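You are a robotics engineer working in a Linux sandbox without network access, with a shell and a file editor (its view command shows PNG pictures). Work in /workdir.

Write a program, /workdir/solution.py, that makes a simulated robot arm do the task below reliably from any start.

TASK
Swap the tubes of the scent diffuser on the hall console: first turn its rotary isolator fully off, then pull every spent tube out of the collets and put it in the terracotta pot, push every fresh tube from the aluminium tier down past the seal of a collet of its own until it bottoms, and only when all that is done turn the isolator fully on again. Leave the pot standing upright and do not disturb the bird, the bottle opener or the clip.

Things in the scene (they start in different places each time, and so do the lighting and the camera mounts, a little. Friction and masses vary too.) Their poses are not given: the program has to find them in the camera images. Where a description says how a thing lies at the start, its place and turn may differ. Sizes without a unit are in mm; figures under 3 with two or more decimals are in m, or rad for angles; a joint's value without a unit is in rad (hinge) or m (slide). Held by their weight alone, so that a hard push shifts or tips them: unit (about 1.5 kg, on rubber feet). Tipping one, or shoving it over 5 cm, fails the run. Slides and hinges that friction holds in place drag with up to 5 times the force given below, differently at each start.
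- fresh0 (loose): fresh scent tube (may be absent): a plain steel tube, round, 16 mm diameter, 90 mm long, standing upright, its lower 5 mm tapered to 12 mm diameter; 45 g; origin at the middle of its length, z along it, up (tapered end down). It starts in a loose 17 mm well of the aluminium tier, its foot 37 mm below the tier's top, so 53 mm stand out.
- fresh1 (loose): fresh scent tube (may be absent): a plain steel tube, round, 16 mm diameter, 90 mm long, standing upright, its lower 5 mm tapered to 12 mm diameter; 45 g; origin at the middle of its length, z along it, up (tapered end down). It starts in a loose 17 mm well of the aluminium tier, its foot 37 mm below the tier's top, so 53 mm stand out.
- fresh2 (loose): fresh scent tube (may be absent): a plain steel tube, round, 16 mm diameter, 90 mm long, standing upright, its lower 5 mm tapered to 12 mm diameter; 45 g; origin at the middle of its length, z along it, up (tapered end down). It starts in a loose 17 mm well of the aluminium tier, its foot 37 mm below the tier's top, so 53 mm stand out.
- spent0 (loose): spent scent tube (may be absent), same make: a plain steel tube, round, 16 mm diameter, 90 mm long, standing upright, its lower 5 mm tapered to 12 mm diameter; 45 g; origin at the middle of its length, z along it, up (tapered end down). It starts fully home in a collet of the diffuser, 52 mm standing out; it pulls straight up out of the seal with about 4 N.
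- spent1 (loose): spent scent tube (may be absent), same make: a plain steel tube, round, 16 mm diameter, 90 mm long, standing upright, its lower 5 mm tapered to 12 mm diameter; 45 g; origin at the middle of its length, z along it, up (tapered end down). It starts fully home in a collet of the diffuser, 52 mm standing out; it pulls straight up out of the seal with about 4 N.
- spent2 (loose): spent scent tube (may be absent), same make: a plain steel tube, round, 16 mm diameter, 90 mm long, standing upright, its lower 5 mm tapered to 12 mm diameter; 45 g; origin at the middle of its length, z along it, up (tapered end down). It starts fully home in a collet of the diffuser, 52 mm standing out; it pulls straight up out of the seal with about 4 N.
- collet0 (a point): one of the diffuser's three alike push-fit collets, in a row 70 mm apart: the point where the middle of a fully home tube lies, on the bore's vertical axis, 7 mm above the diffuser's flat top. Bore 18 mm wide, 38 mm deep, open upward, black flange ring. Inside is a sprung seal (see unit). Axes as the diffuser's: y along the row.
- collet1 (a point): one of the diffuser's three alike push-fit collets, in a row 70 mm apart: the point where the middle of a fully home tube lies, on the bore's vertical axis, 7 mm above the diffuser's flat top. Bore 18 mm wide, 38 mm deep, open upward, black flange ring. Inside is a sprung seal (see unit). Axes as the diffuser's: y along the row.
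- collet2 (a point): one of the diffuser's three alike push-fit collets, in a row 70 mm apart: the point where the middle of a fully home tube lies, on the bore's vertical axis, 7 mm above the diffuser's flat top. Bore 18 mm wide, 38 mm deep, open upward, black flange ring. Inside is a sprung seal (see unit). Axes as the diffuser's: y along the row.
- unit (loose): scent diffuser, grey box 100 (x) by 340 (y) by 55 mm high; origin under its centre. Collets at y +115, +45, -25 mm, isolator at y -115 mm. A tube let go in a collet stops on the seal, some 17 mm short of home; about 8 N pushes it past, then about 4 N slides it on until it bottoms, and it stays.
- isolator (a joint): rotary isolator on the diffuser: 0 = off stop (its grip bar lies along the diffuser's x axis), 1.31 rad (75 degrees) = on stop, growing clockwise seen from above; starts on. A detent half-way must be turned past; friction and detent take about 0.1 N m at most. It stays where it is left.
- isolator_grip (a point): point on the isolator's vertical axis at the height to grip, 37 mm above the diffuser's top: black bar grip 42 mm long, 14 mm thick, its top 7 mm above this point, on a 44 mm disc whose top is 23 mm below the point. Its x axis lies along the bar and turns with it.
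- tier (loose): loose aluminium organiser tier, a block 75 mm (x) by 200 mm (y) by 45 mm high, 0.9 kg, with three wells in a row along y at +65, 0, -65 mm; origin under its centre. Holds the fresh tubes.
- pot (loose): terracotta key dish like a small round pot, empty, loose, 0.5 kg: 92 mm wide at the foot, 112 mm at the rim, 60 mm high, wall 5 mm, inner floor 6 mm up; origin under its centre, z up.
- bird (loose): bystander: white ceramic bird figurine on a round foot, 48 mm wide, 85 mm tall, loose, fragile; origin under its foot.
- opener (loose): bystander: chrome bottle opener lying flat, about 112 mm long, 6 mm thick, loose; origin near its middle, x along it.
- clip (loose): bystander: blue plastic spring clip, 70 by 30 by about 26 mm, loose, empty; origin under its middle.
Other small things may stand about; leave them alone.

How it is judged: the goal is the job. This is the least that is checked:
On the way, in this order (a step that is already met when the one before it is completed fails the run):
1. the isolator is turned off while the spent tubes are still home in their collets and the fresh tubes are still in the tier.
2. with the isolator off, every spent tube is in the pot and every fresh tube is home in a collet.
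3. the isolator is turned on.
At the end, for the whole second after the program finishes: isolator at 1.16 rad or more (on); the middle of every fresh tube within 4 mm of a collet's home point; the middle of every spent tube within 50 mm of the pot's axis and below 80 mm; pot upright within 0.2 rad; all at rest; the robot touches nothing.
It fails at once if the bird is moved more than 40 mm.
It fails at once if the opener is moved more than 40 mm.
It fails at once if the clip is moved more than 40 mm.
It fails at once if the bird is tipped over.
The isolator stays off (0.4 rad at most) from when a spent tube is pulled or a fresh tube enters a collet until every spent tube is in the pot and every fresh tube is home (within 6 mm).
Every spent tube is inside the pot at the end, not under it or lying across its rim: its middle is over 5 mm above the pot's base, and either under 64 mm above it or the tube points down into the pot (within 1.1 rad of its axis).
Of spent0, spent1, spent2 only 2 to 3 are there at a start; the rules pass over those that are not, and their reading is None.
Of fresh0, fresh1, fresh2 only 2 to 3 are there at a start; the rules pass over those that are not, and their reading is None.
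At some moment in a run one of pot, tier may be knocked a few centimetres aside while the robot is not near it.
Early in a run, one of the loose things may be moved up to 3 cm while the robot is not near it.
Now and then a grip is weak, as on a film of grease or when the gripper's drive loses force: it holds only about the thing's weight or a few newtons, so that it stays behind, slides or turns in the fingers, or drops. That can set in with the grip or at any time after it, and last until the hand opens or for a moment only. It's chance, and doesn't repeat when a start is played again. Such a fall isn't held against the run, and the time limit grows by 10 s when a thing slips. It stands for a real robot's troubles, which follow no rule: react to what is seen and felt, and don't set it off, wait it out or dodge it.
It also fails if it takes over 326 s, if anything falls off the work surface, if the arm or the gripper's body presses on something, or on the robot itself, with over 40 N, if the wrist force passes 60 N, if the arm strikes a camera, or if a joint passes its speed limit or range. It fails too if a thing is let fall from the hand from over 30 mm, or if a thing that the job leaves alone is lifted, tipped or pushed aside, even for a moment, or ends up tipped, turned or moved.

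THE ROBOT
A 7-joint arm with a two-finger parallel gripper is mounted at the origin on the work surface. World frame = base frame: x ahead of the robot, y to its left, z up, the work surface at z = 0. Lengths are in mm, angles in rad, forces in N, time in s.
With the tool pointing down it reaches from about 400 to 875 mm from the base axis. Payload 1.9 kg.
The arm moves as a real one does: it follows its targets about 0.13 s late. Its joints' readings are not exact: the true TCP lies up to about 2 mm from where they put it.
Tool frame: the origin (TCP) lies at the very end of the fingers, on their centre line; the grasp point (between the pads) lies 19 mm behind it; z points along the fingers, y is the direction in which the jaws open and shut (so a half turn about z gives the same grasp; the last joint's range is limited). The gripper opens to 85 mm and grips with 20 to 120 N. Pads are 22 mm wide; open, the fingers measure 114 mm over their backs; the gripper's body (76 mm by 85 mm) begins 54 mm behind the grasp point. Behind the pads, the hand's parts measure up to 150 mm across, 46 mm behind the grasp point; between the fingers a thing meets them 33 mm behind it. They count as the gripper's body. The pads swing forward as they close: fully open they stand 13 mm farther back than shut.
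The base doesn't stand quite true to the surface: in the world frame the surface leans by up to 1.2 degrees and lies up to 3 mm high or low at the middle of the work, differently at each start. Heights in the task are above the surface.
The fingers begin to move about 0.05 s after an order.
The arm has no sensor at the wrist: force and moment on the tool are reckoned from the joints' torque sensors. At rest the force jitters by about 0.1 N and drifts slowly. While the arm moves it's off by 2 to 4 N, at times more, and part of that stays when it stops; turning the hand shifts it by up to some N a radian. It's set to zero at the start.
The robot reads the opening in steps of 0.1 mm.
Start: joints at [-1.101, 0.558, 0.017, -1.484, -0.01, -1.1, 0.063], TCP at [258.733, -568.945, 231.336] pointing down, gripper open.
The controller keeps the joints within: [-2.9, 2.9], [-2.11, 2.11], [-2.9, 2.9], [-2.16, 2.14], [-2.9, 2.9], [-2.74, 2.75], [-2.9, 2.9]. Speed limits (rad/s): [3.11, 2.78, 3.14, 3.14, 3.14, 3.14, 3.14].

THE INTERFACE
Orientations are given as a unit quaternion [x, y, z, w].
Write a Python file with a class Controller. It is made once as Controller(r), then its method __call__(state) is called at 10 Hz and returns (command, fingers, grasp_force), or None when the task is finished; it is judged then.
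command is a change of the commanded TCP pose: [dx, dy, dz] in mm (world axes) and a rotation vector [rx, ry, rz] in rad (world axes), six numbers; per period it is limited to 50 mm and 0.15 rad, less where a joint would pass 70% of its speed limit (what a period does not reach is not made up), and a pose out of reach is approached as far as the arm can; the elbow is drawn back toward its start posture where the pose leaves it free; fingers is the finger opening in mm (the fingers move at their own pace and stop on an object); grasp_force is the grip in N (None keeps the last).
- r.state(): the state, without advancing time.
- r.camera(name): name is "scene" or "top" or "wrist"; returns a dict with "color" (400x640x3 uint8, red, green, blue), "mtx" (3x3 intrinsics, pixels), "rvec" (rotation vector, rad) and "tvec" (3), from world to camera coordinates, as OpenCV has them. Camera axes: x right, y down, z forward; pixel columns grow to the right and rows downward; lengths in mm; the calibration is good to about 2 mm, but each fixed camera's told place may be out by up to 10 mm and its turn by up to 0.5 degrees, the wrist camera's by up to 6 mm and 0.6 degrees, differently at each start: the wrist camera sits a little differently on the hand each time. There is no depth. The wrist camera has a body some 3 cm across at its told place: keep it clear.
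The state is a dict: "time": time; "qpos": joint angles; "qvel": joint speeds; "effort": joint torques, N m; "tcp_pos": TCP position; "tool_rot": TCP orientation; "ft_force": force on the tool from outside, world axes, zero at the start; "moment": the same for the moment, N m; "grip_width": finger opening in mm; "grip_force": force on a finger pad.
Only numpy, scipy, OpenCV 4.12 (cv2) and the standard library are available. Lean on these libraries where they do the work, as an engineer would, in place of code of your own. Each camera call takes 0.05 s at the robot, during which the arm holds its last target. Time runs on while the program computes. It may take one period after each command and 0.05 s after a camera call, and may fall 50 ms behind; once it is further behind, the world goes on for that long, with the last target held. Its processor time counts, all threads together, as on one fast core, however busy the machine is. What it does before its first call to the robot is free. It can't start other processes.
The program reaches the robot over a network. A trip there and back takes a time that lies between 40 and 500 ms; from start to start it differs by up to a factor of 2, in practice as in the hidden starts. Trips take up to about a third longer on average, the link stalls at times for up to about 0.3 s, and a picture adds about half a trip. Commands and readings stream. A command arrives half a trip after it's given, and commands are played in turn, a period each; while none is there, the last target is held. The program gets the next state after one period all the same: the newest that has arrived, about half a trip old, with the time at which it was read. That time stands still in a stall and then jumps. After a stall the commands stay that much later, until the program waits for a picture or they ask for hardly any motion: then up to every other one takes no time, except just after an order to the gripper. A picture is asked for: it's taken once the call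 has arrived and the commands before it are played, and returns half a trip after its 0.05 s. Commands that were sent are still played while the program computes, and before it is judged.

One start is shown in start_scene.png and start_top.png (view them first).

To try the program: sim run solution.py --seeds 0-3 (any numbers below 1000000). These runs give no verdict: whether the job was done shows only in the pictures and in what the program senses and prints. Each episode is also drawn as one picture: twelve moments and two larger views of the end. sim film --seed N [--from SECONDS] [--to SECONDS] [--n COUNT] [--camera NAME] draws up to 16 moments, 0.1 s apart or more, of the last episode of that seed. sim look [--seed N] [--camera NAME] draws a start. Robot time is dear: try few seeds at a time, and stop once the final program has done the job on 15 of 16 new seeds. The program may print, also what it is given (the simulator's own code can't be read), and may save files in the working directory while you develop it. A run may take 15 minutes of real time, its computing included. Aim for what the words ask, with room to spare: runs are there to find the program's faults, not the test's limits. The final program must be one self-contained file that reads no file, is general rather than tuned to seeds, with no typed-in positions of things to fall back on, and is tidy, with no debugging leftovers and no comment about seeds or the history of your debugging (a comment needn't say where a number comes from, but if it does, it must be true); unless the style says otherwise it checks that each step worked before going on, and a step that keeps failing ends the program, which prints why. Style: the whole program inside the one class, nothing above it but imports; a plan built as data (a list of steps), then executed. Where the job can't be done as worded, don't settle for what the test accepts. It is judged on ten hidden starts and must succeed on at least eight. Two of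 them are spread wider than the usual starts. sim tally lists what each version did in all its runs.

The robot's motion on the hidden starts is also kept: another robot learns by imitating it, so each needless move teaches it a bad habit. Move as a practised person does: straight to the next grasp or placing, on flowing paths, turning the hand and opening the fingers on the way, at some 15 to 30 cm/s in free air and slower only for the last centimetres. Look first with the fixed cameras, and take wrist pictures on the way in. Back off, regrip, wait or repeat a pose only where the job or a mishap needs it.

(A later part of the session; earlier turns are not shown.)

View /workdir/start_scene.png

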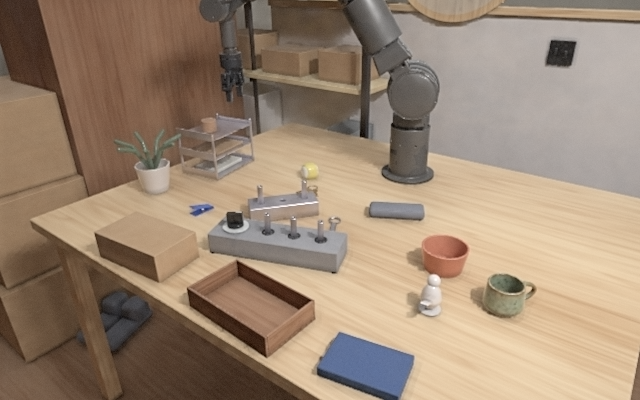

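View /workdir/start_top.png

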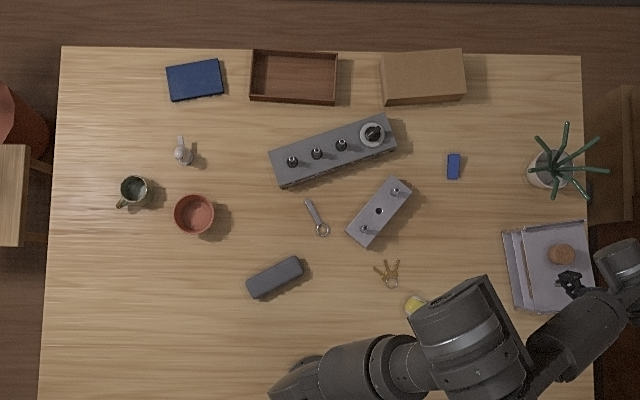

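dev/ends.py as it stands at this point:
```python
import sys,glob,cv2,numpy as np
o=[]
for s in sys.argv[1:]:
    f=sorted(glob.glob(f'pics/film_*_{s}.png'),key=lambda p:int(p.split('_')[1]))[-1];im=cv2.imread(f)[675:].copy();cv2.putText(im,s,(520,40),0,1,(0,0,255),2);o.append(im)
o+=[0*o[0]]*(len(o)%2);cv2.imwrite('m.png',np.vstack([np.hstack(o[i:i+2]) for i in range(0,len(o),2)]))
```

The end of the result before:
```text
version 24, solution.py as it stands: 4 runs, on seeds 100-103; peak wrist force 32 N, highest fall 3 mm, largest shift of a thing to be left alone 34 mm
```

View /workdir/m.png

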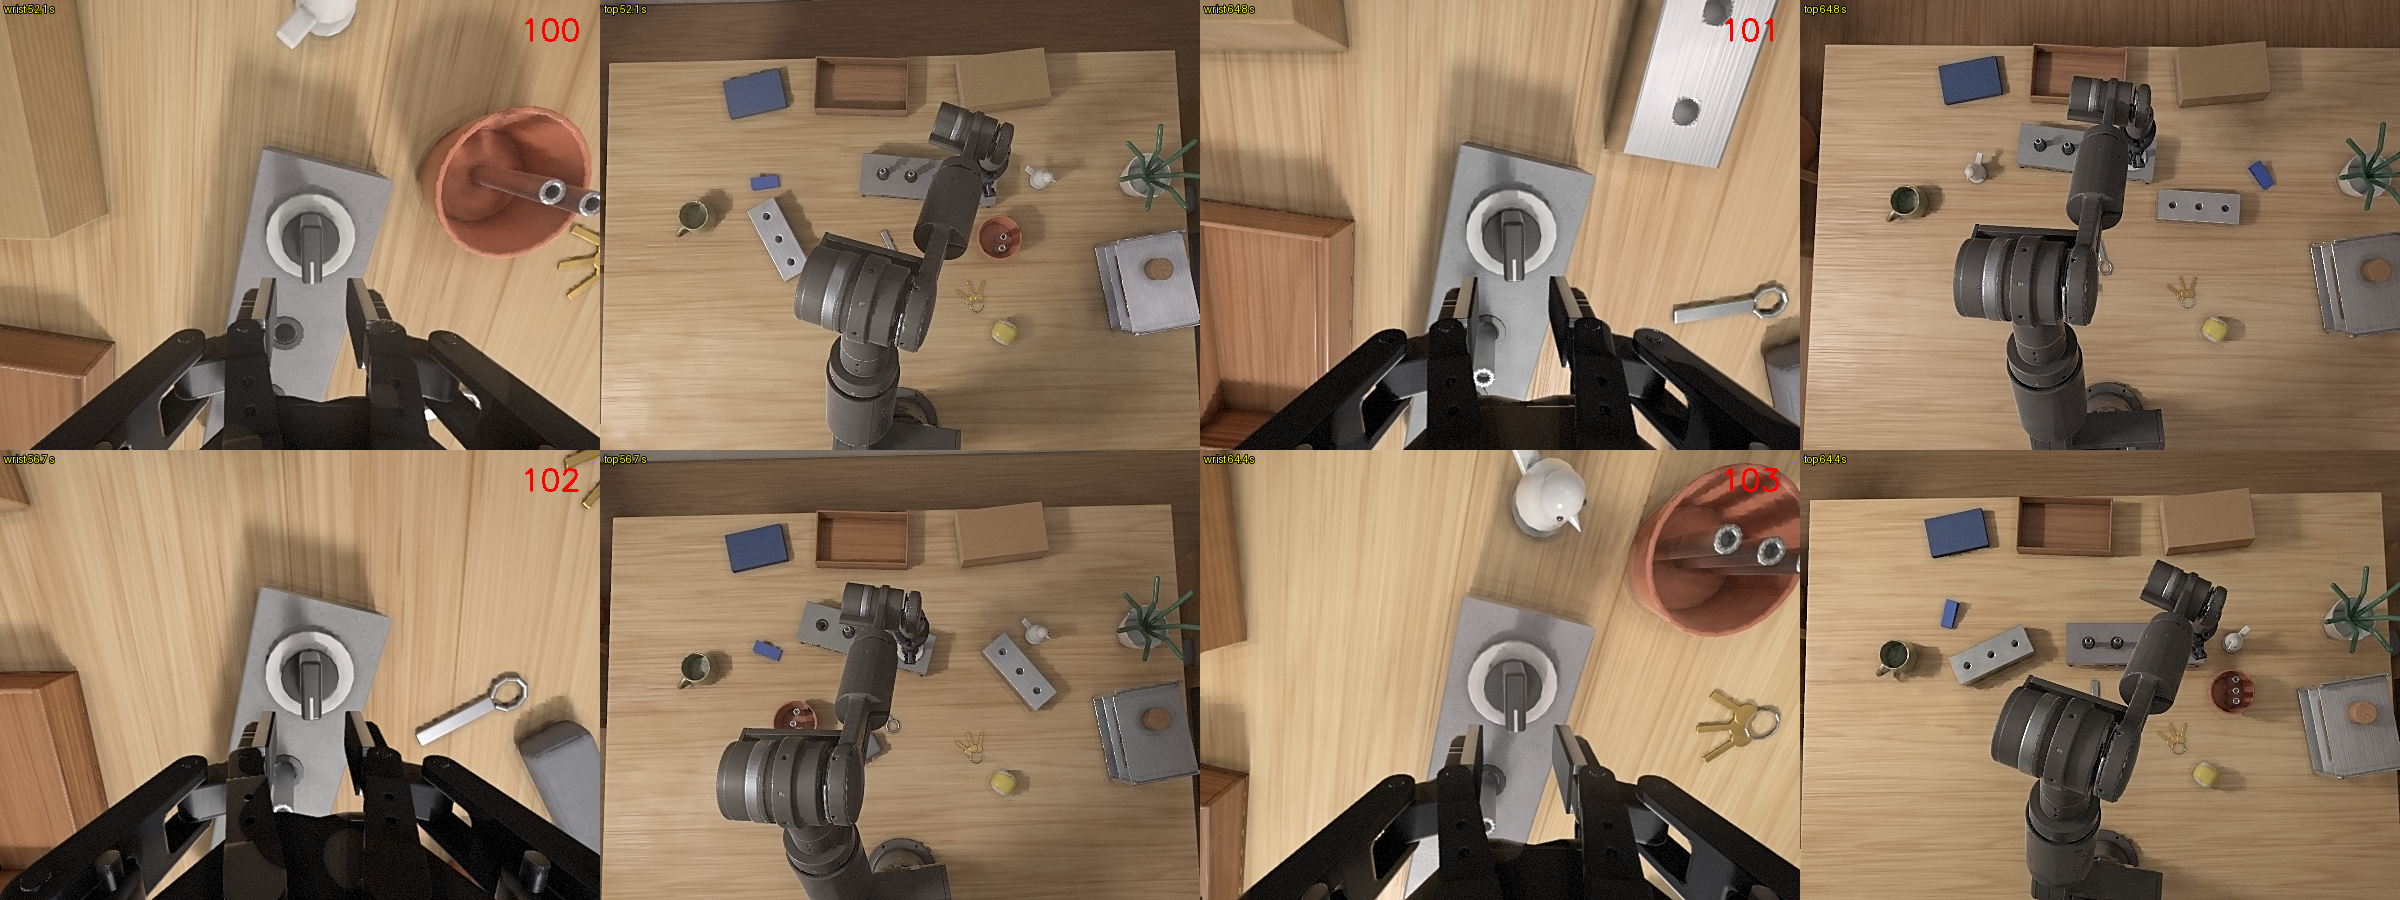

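```bash
cd /workdir && sim tally | tail -14 | cut -c1-170; for s in 100 101 102 103; do sim film --seed $s --n 8 --camera top; done
```

```text
versions 1-12: 42 runs
version 13, dev/logged.py: 1 runs, on seeds 11; peak wrist force 57 N, highest fall 0 mm, largest shift of a thing to be left alone 0 mm
version 14, dev/logged.py: 2 runs, on seeds 11,13; peak wrist force 34 N, highest fall 1 mm, largest shift of a thing to be left alone 40 mm
version 15, dev/logged.py: 1 runs, on seeds 11; peak wrist force 30 N, highest fall 0 mm, largest shift of a thing to be left alone 40 mm
version 16, dev/logged.py: 1 runs, on seeds 9; peak wrist force 25 N, highest fall 96 mm, largest shift of a thing to be left alone 55 mm
version 17, dev/logged.py: 1 runs, on seeds 9; peak wrist force 24 N, highest fall 113 mm, largest shift of a thing to be left alone 56 mm
version 18, dev/logged.py: 1 runs, on seeds 9; peak wrist force 24 N, highest fall 0 mm, largest shift of a thing to be left alone 0 mm
version 19, dev/logged.py: 1 runs, on seeds 9; peak wrist force 34 N, highest fall 59 mm, largest shift of a thing to be left alone 64 mm
version 20, dev/logged.py: 1 runs, on seeds 9; peak wrist force 23 N, highest fall 109 mm, largest shift of a thing to be left alone 0 mm
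version 21, dev/logged.py: 1 runs, on seeds 9; peak wrist force 28 N, highest fall 113 mm, largest shift of a thing to be left alone 54 mm
version 22, dev/logged.py: 1 runs, on seeds 9; peak wrist force 24 N, highest fall 113 mm, largest shift of a thing to be left alone 55 mm
version 23, dev/logged.py: 1 runs, on seeds 9; peak wrist force 24 N, highest fall 113 mm, largest shift of a thing to be left alone 55 mm
version 24, solution.py as it stands: 4 runs, on seeds 100-103; peak wrist force 32 N, highest fall 3 mm, largest shift of a thing to be left alone 34 mm
picture: /workdir/pics/part_1_100.png
picture: /workdir/pics/part_2_101.png
picture: /workdir/pics/part_3_102.png
picture: /workdir/pics/part_4_103.png
```

```bash
cd /workdir && python3 -c "
import cv2,numpy as np
a=[cv2.imread(f'pics/part_{i+1}_{100+i}.png') for i in range(4)];print(a[0].shape)
cv2.imwrite('m.png',np.vstack(a))"
```

View /workdir/m.png

```text
(900, 1200, 3)
```

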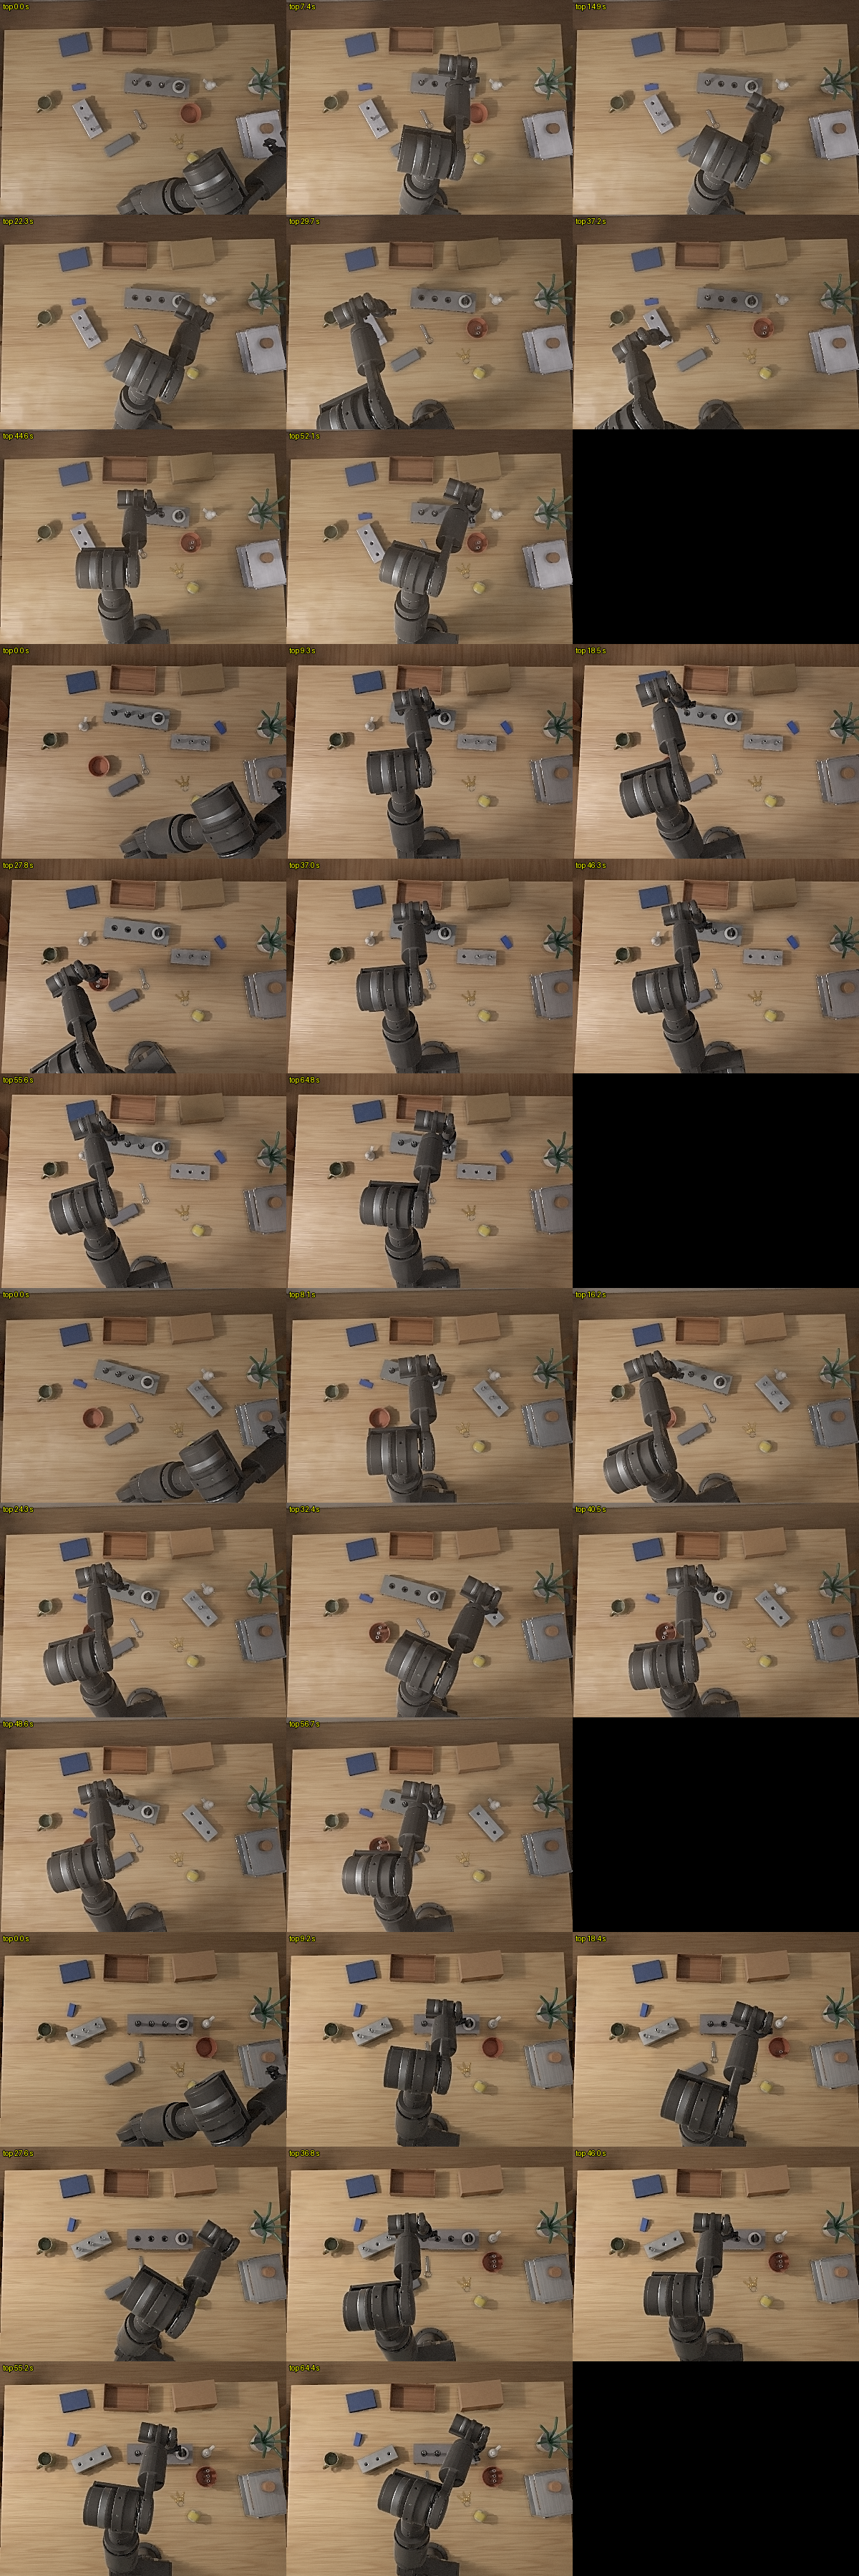

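```bash
cd /workdir && sim run solution.py --seeds 104-109; python3 dev/ends.py 104 105 106 107 108 109; sim tally | tail -1
```

View /workdir/m.png

```text
seed 104: ran (55.22 s, 0.05 s of it while the program computed)
  peaks (forces smoothed over 0.04 s; joint_speed as a share of its limit): {'wrist_N': 23.17, 'joint_speed': 0.24}
  printed:
    Done at 53.7 s: 2 spent tubes in the pot, 3 fresh ones home, the isolator at 1.31 rad.
seed 105: ran (57.22 s, 0.05 s of it while the program computed)
  peaks (forces smoothed over 0.04 s; joint_speed as a share of its limit): {'wrist_N': 30.13, 'joint_speed': 0.24}
  printed:
    Done at 55.8 s: 2 spent tubes in the pot, 3 fresh ones home, the isolator at 1.31 rad.
seed 106: ran (63.63 s)
  peaks (forces smoothed over 0.04 s; joint_speed as a share of its limit): {'wrist_N': 19.8, 'joint_speed': 0.25}
  printed:
    Done at 62.2 s: 3 spent tubes in the pot, 3 fresh ones home, the isolator at 1.32 rad.
seed 107: ran (56.67 s, 0.05 s of it while the program computed)
  peaks (forces smoothed over 0.04 s; joint_speed as a share of its limit): {'wrist_N': 32.13, 'joint_speed': 0.24}
  printed:
    Done at 55.2 s: 3 spent tubes in the pot, 2 fresh ones home, the isolator at 1.29 rad.
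seed 108: ran (46.66 s, 0.1 s of it while the program computed)
  peaks (forces smoothed over 0.04 s; joint_speed as a share of its limit): {'wrist_N': 26.47, 'joint_speed': 0.24}
  printed:
    Done at 45.2 s: 2 spent tubes in the pot, 2 fresh ones home, the isolator at 1.31 rad.
seed 109: ran (55.53 s, 0.12 s of it while the program computed)
  peaks (forces smoothed over 0.04 s; joint_speed as a share of its limit): {'wrist_N': 26.56, 'joint_speed': 0.24}
  printed:
    Done at 54.1 s: 2 spent tubes in the pot, 3 fresh ones home, the isolator at 1.32 rad.
seed 104 drawn, picture: /workdir/pics/film_64_104.png
seed 105 drawn, picture: /workdir/pics/film_64_105.png
seed 106 drawn, picture: /workdir/pics/film_64_106.png
seed 107 drawn, picture: /workdir/pics/film_64_107.png
seed 108 drawn, picture: /workdir/pics/film_64_108.png
seed 109 drawn, picture: /workdir/pics/film_64_109.png
6 run
version 24, solution.py as it stands: 10 runs, on seeds 100-109; peak wrist force 32 N, highest fall 3 mm, largest shift of a thing to be left alone 34 mm
```

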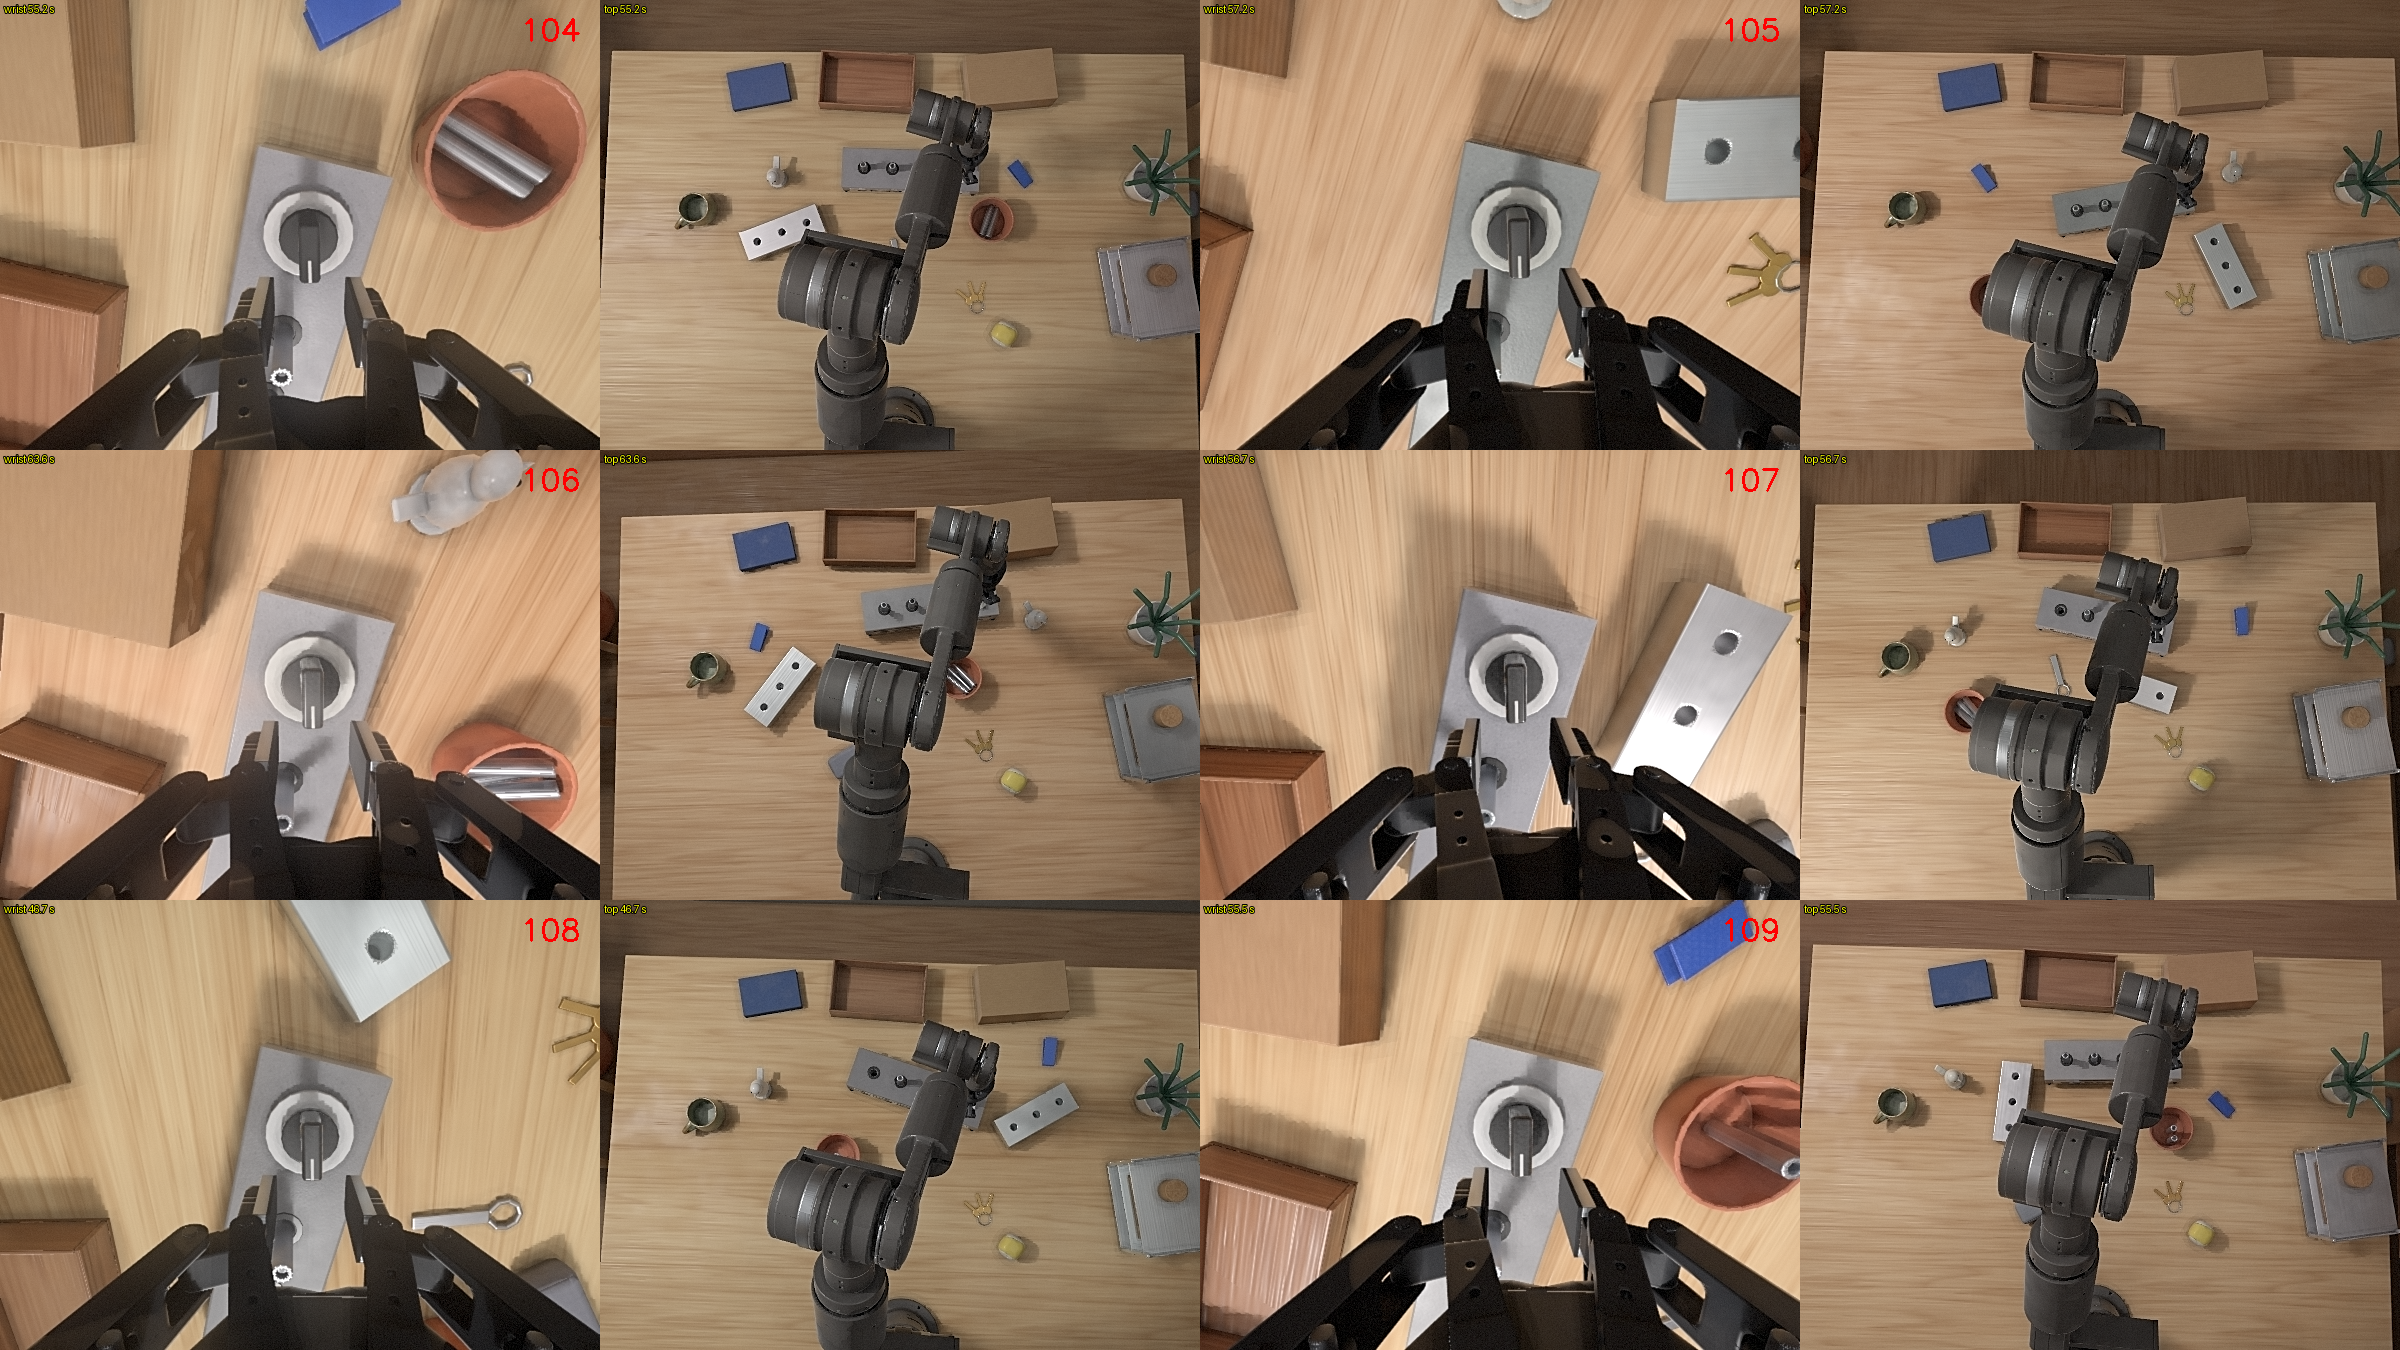

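```bash
cd /workdir && sim run solution.py --seeds 110-115; python3 dev/ends.py 110 111 112 113 114 115; sim tally | tail -1
```

View /workdir/m.png

```text
seed 110: ran (49.38 s, 0.07 s of it while the program computed)
  peaks (forces smoothed over 0.04 s; joint_speed as a share of its limit): {'wrist_N': 25.32, 'joint_speed': 0.24}
  printed:
    Done at 48.0 s: 2 spent tubes in the pot, 2 fresh ones home, the isolator at 1.32 rad.
seed 111: ran (49.05 s, 0.07 s of it while the program computed)
  peaks (forces smoothed over 0.04 s; joint_speed as a share of its limit): {'wrist_N': 24.98, 'joint_speed': 0.25}
  printed:
    Done at 47.5 s: 2 spent tubes in the pot, 2 fresh ones home, the isolator at 1.31 rad.
seed 112: ran (47.63 s, 0.07 s of it while the program computed)
  peaks (forces smoothed over 0.04 s; joint_speed as a share of its limit): {'wrist_N': 31.57, 'joint_speed': 0.24}
  printed:
    Done at 46.2 s: 2 spent tubes in the pot, 2 fresh ones home, the isolator at 1.30 rad.
seed 113: ran (65.94 s, 0.07 s of it while the program computed)
  peaks (forces smoothed over 0.04 s; joint_speed as a share of its limit): {'wrist_N': 38.02, 'joint_speed': 0.24}
  printed:
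    Done at 64.5 s: 3 spent tubes in the pot, 3 fresh ones home, the isolator at 1.32 rad.
seed 114: ran (55.78 s, 0.11 s of it while the program computed)
  peaks (forces smoothed over 0.04 s; joint_speed as a share of its limit): {'wrist_N': 29.51, 'joint_speed': 0.24}
  printed:
    Done at 54.3 s: 3 spent tubes in the pot, 2 fresh ones home, the isolator at 1.32 rad.
seed 115: ran (64.66 s, 0.05 s of it while the program computed)
  peaks (forces smoothed over 0.04 s; joint_speed as a share of its limit): {'wrist_N': 36.67, 'joint_speed': 0.24}
  printed:
    Done at 63.3 s: 3 spent tubes in the pot, 3 fresh ones home, the isolator at 1.31 rad.
seed 110 drawn, picture: /workdir/pics/film_70_110.png
seed 111 drawn, picture: /workdir/pics/film_70_111.png
seed 112 drawn, picture: /workdir/pics/film_70_112.png
seed 113 drawn, picture: /workdir/pics/film_70_113.png
seed 114 drawn, picture: /workdir/pics/film_70_114.png
seed 115 drawn, picture: /workdir/pics/film_70_115.png
6 run
version 24, solution.py as it stands: 16 runs, on seeds 100-115; peak wrist force 38 N, highest fall 3 mm, largest shift of a thing to be left alone 34 mm
```

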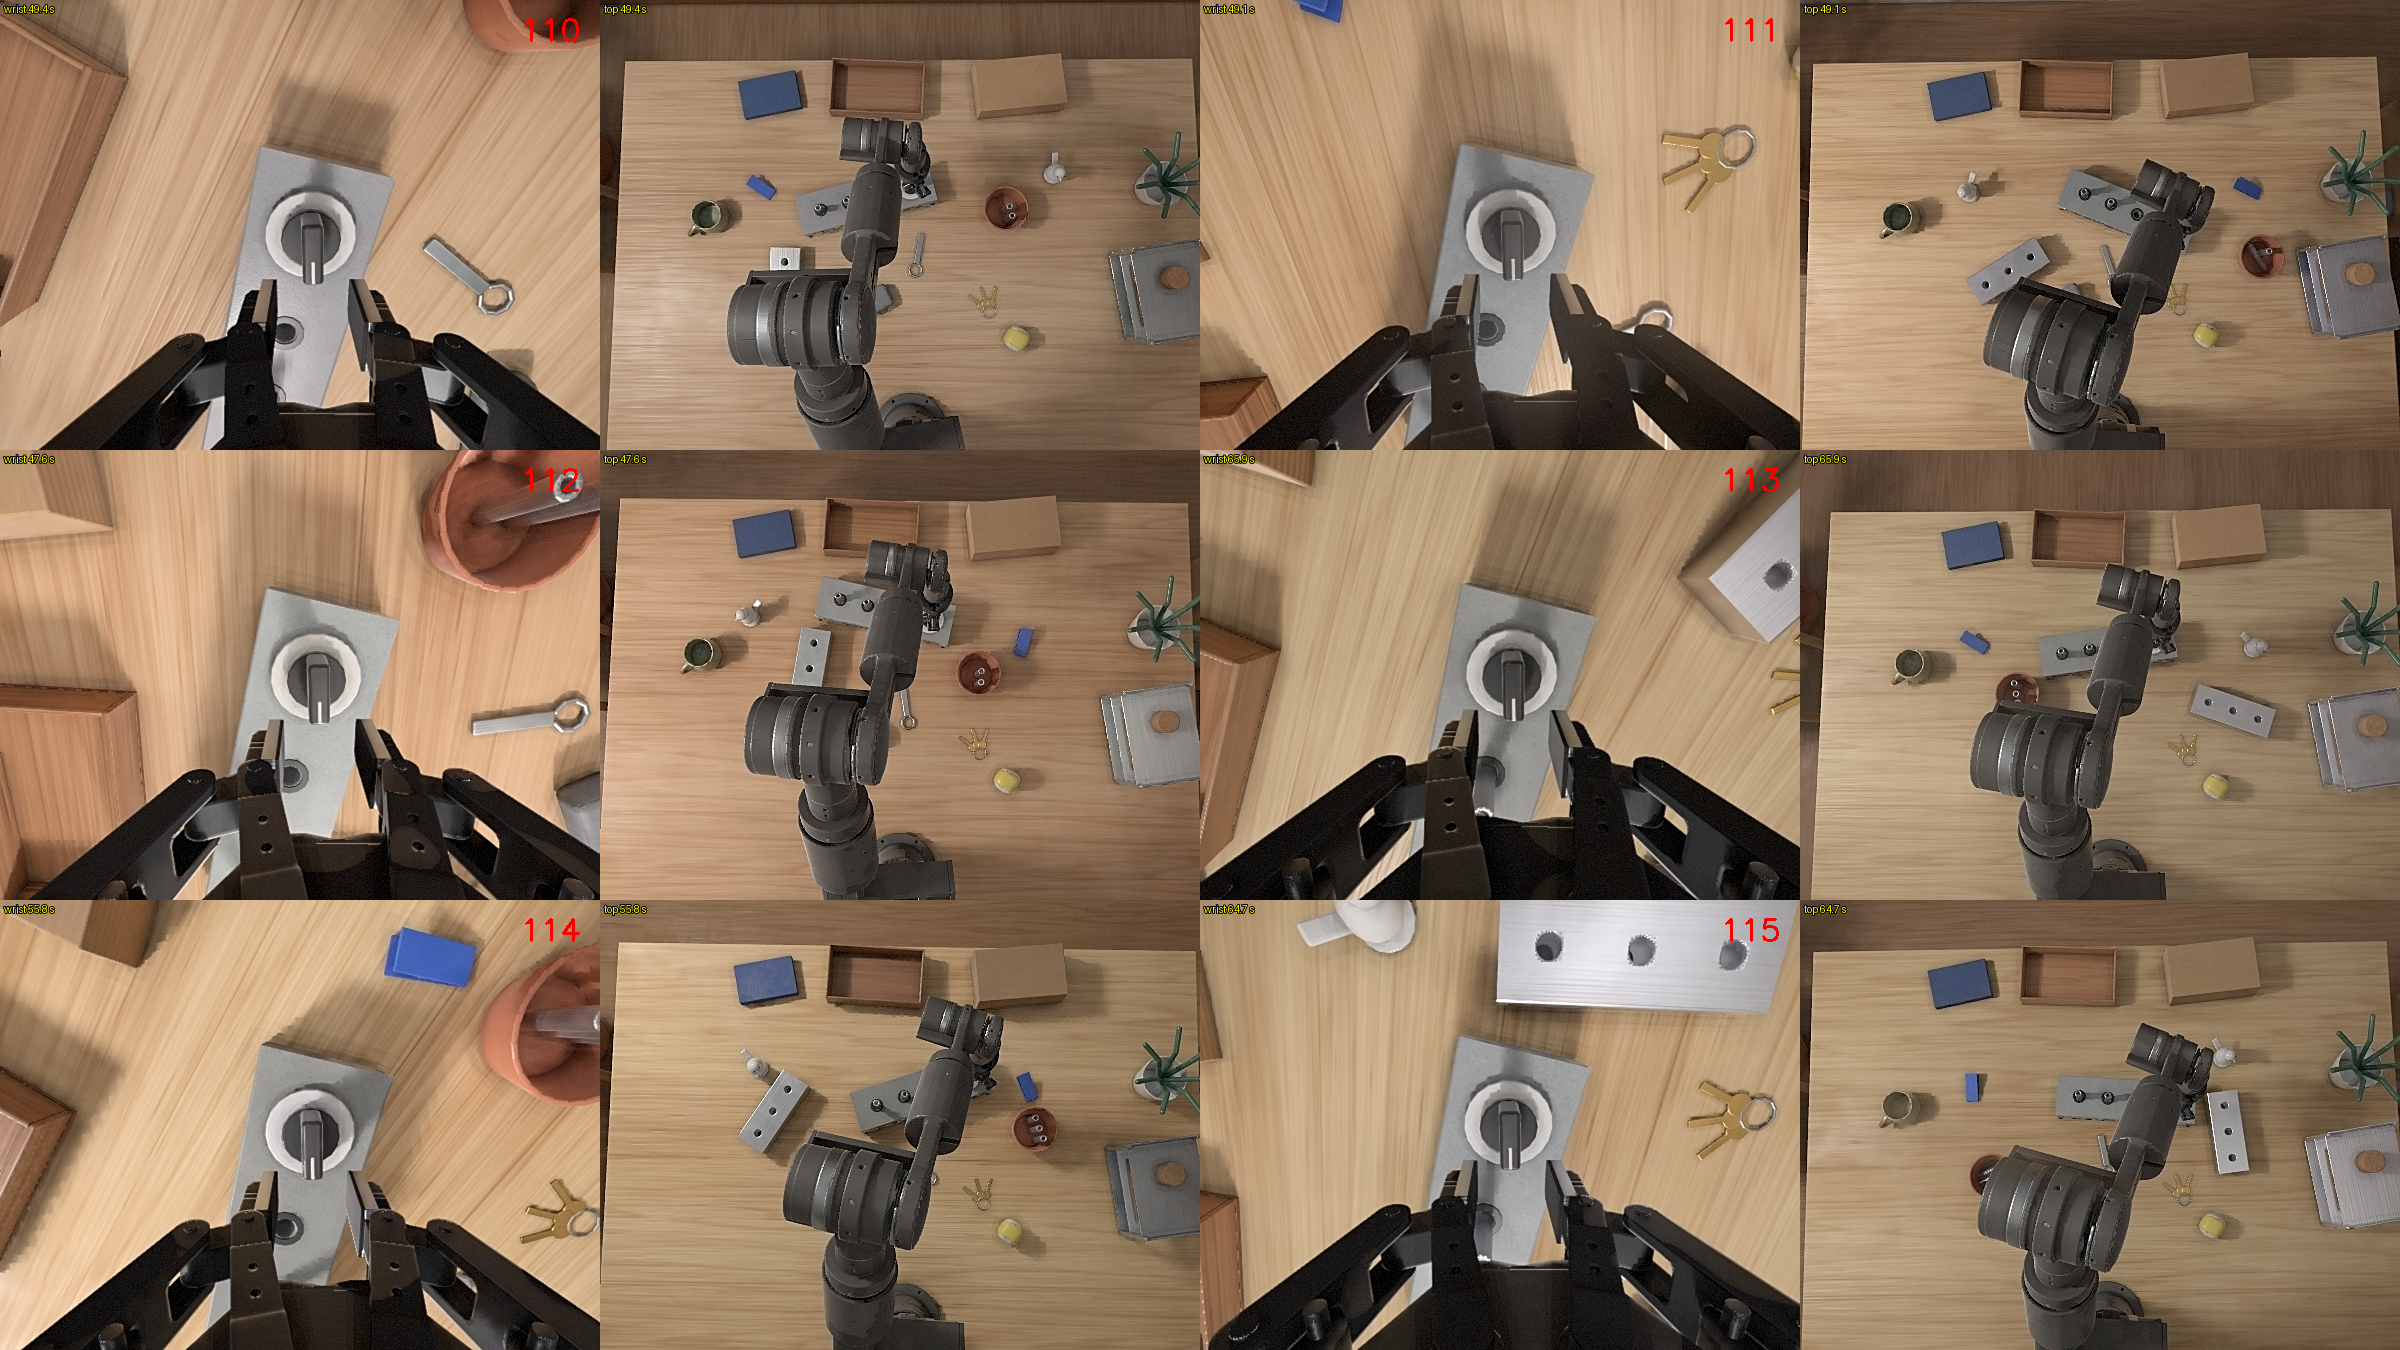

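```bash
cd /workdir && rm -f pics/part_*; for s in 101 105 107 108 110 112 115; do sim film --seed $s --n 2 --camera scene >/dev/null; done; for s in 104 106; do sim film --seed $s --n 9 --camera top >/dev/null; done; python3 -c "
import cv2,numpy as np,glob
o=[]
for s in (101,105,107,108,110,112,115):
    a=cv2.imread(glob.glob(f'pics/part_*_{s}.png')[0]);w=a.shape[1]//2;h=a.shape[0]
    b=np.hstack([cv2.resize(a[int(.28*h):int(.8*h),k*w+int(.2*w):k*w+int(.85*w)],(560,336),interpolation=2) for k in (0,1)]);cv2.putText(b,str(s),(5,25),0,.9,(0,0,255),2);o.append(b)
print(a.shape);o.append(0*b);cv2.imwrite('m.png',np.vstack([np.hstack(o[i:i+2]) for i in range(0,8,2)]))
cv2.imwrite('m2.png',np.hstack([cv2.imread(glob.glob(f'pics/part_*_{s}.png')[0]) for s in (104,106)]))"; md5sum solution.py
```

View /workdir/m.png

View /workdir/m2.png

```text
(450, 1200, 3)
834a4928ccf4cedfc431a7537e7dcaec  solution.py
```

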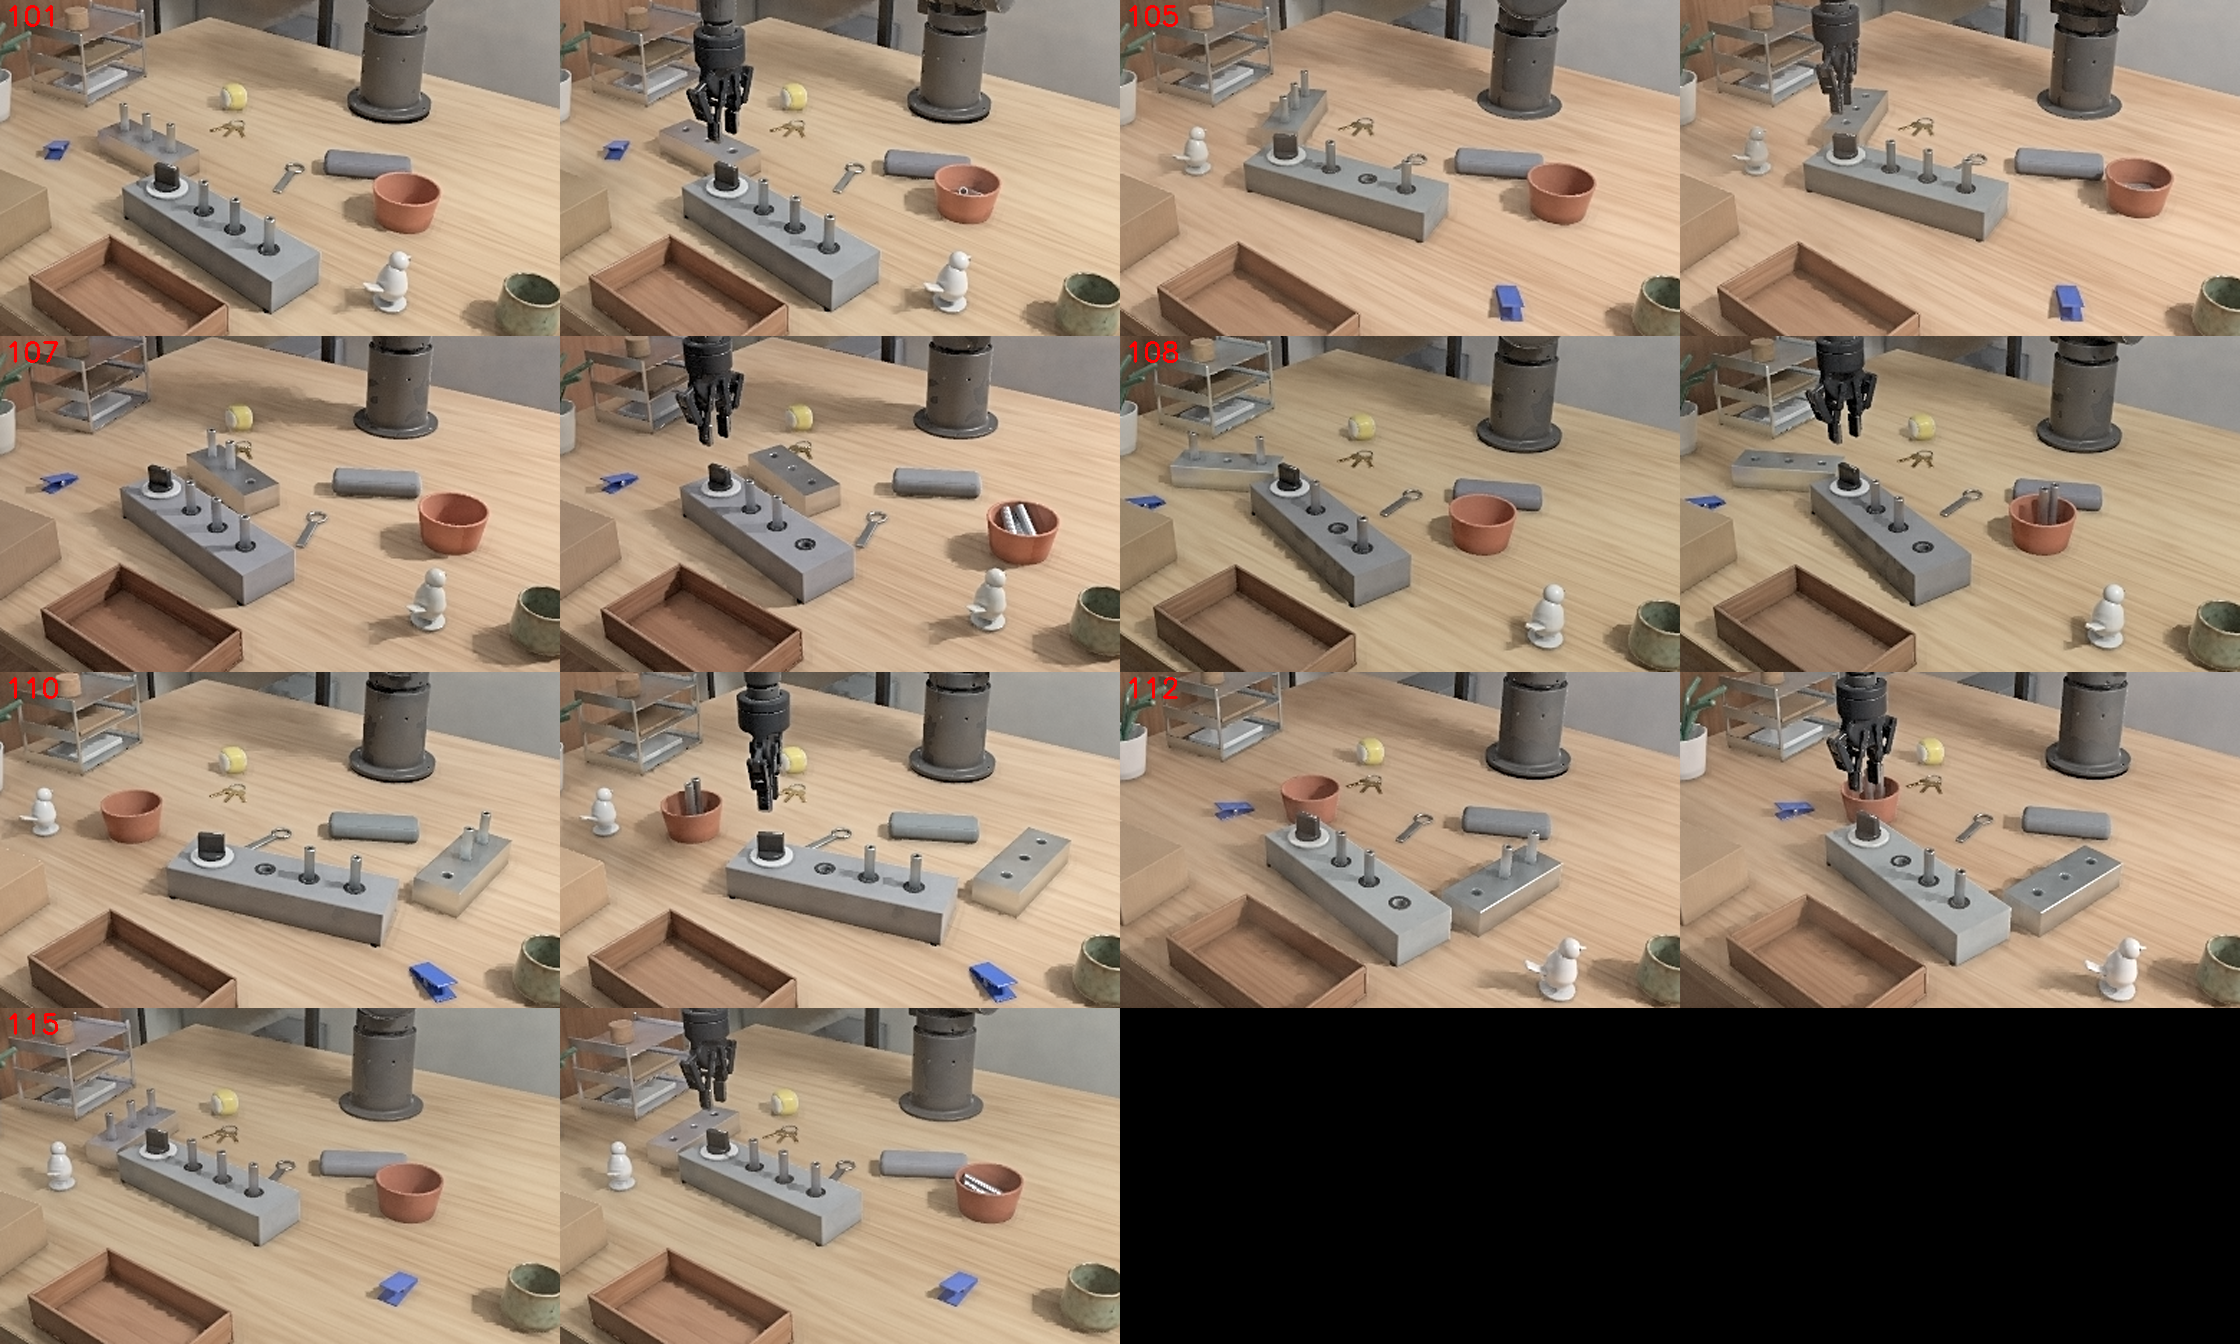

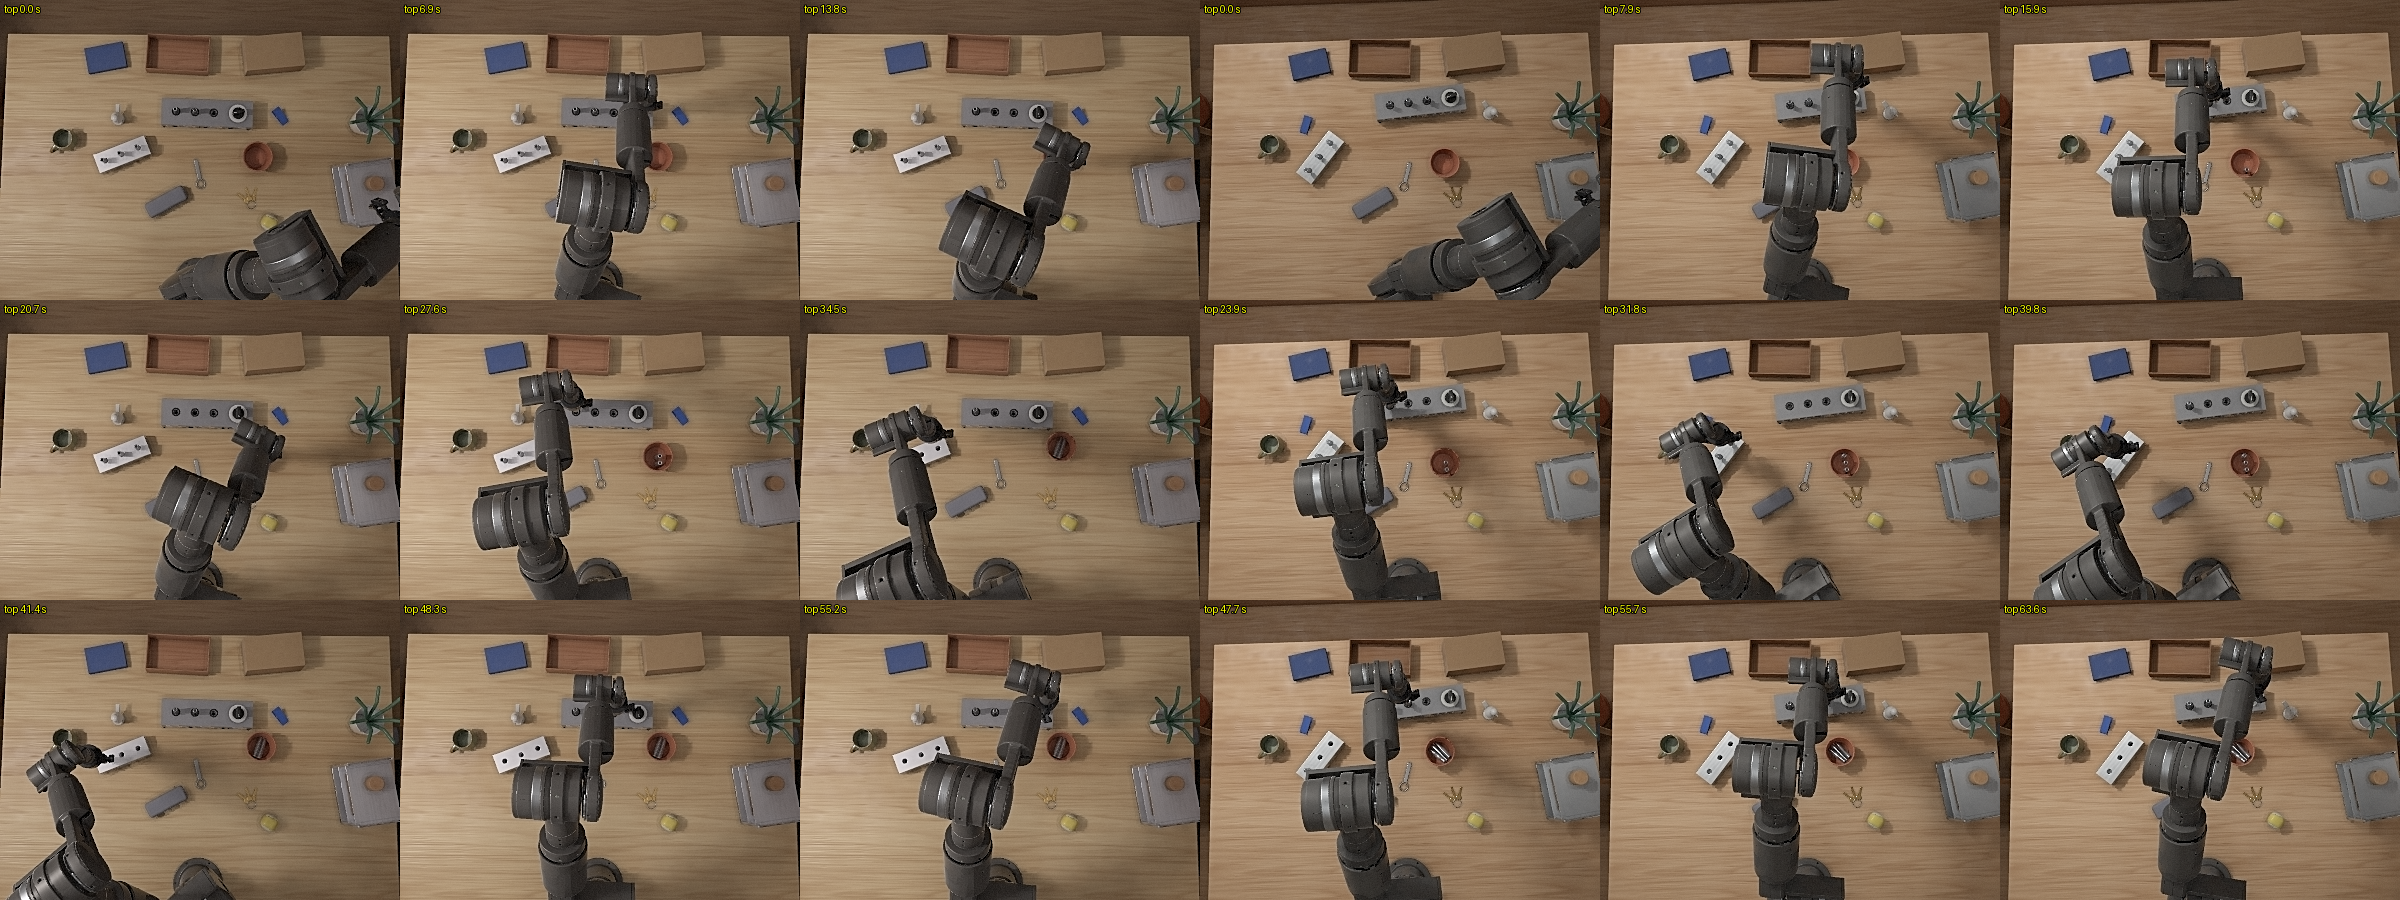

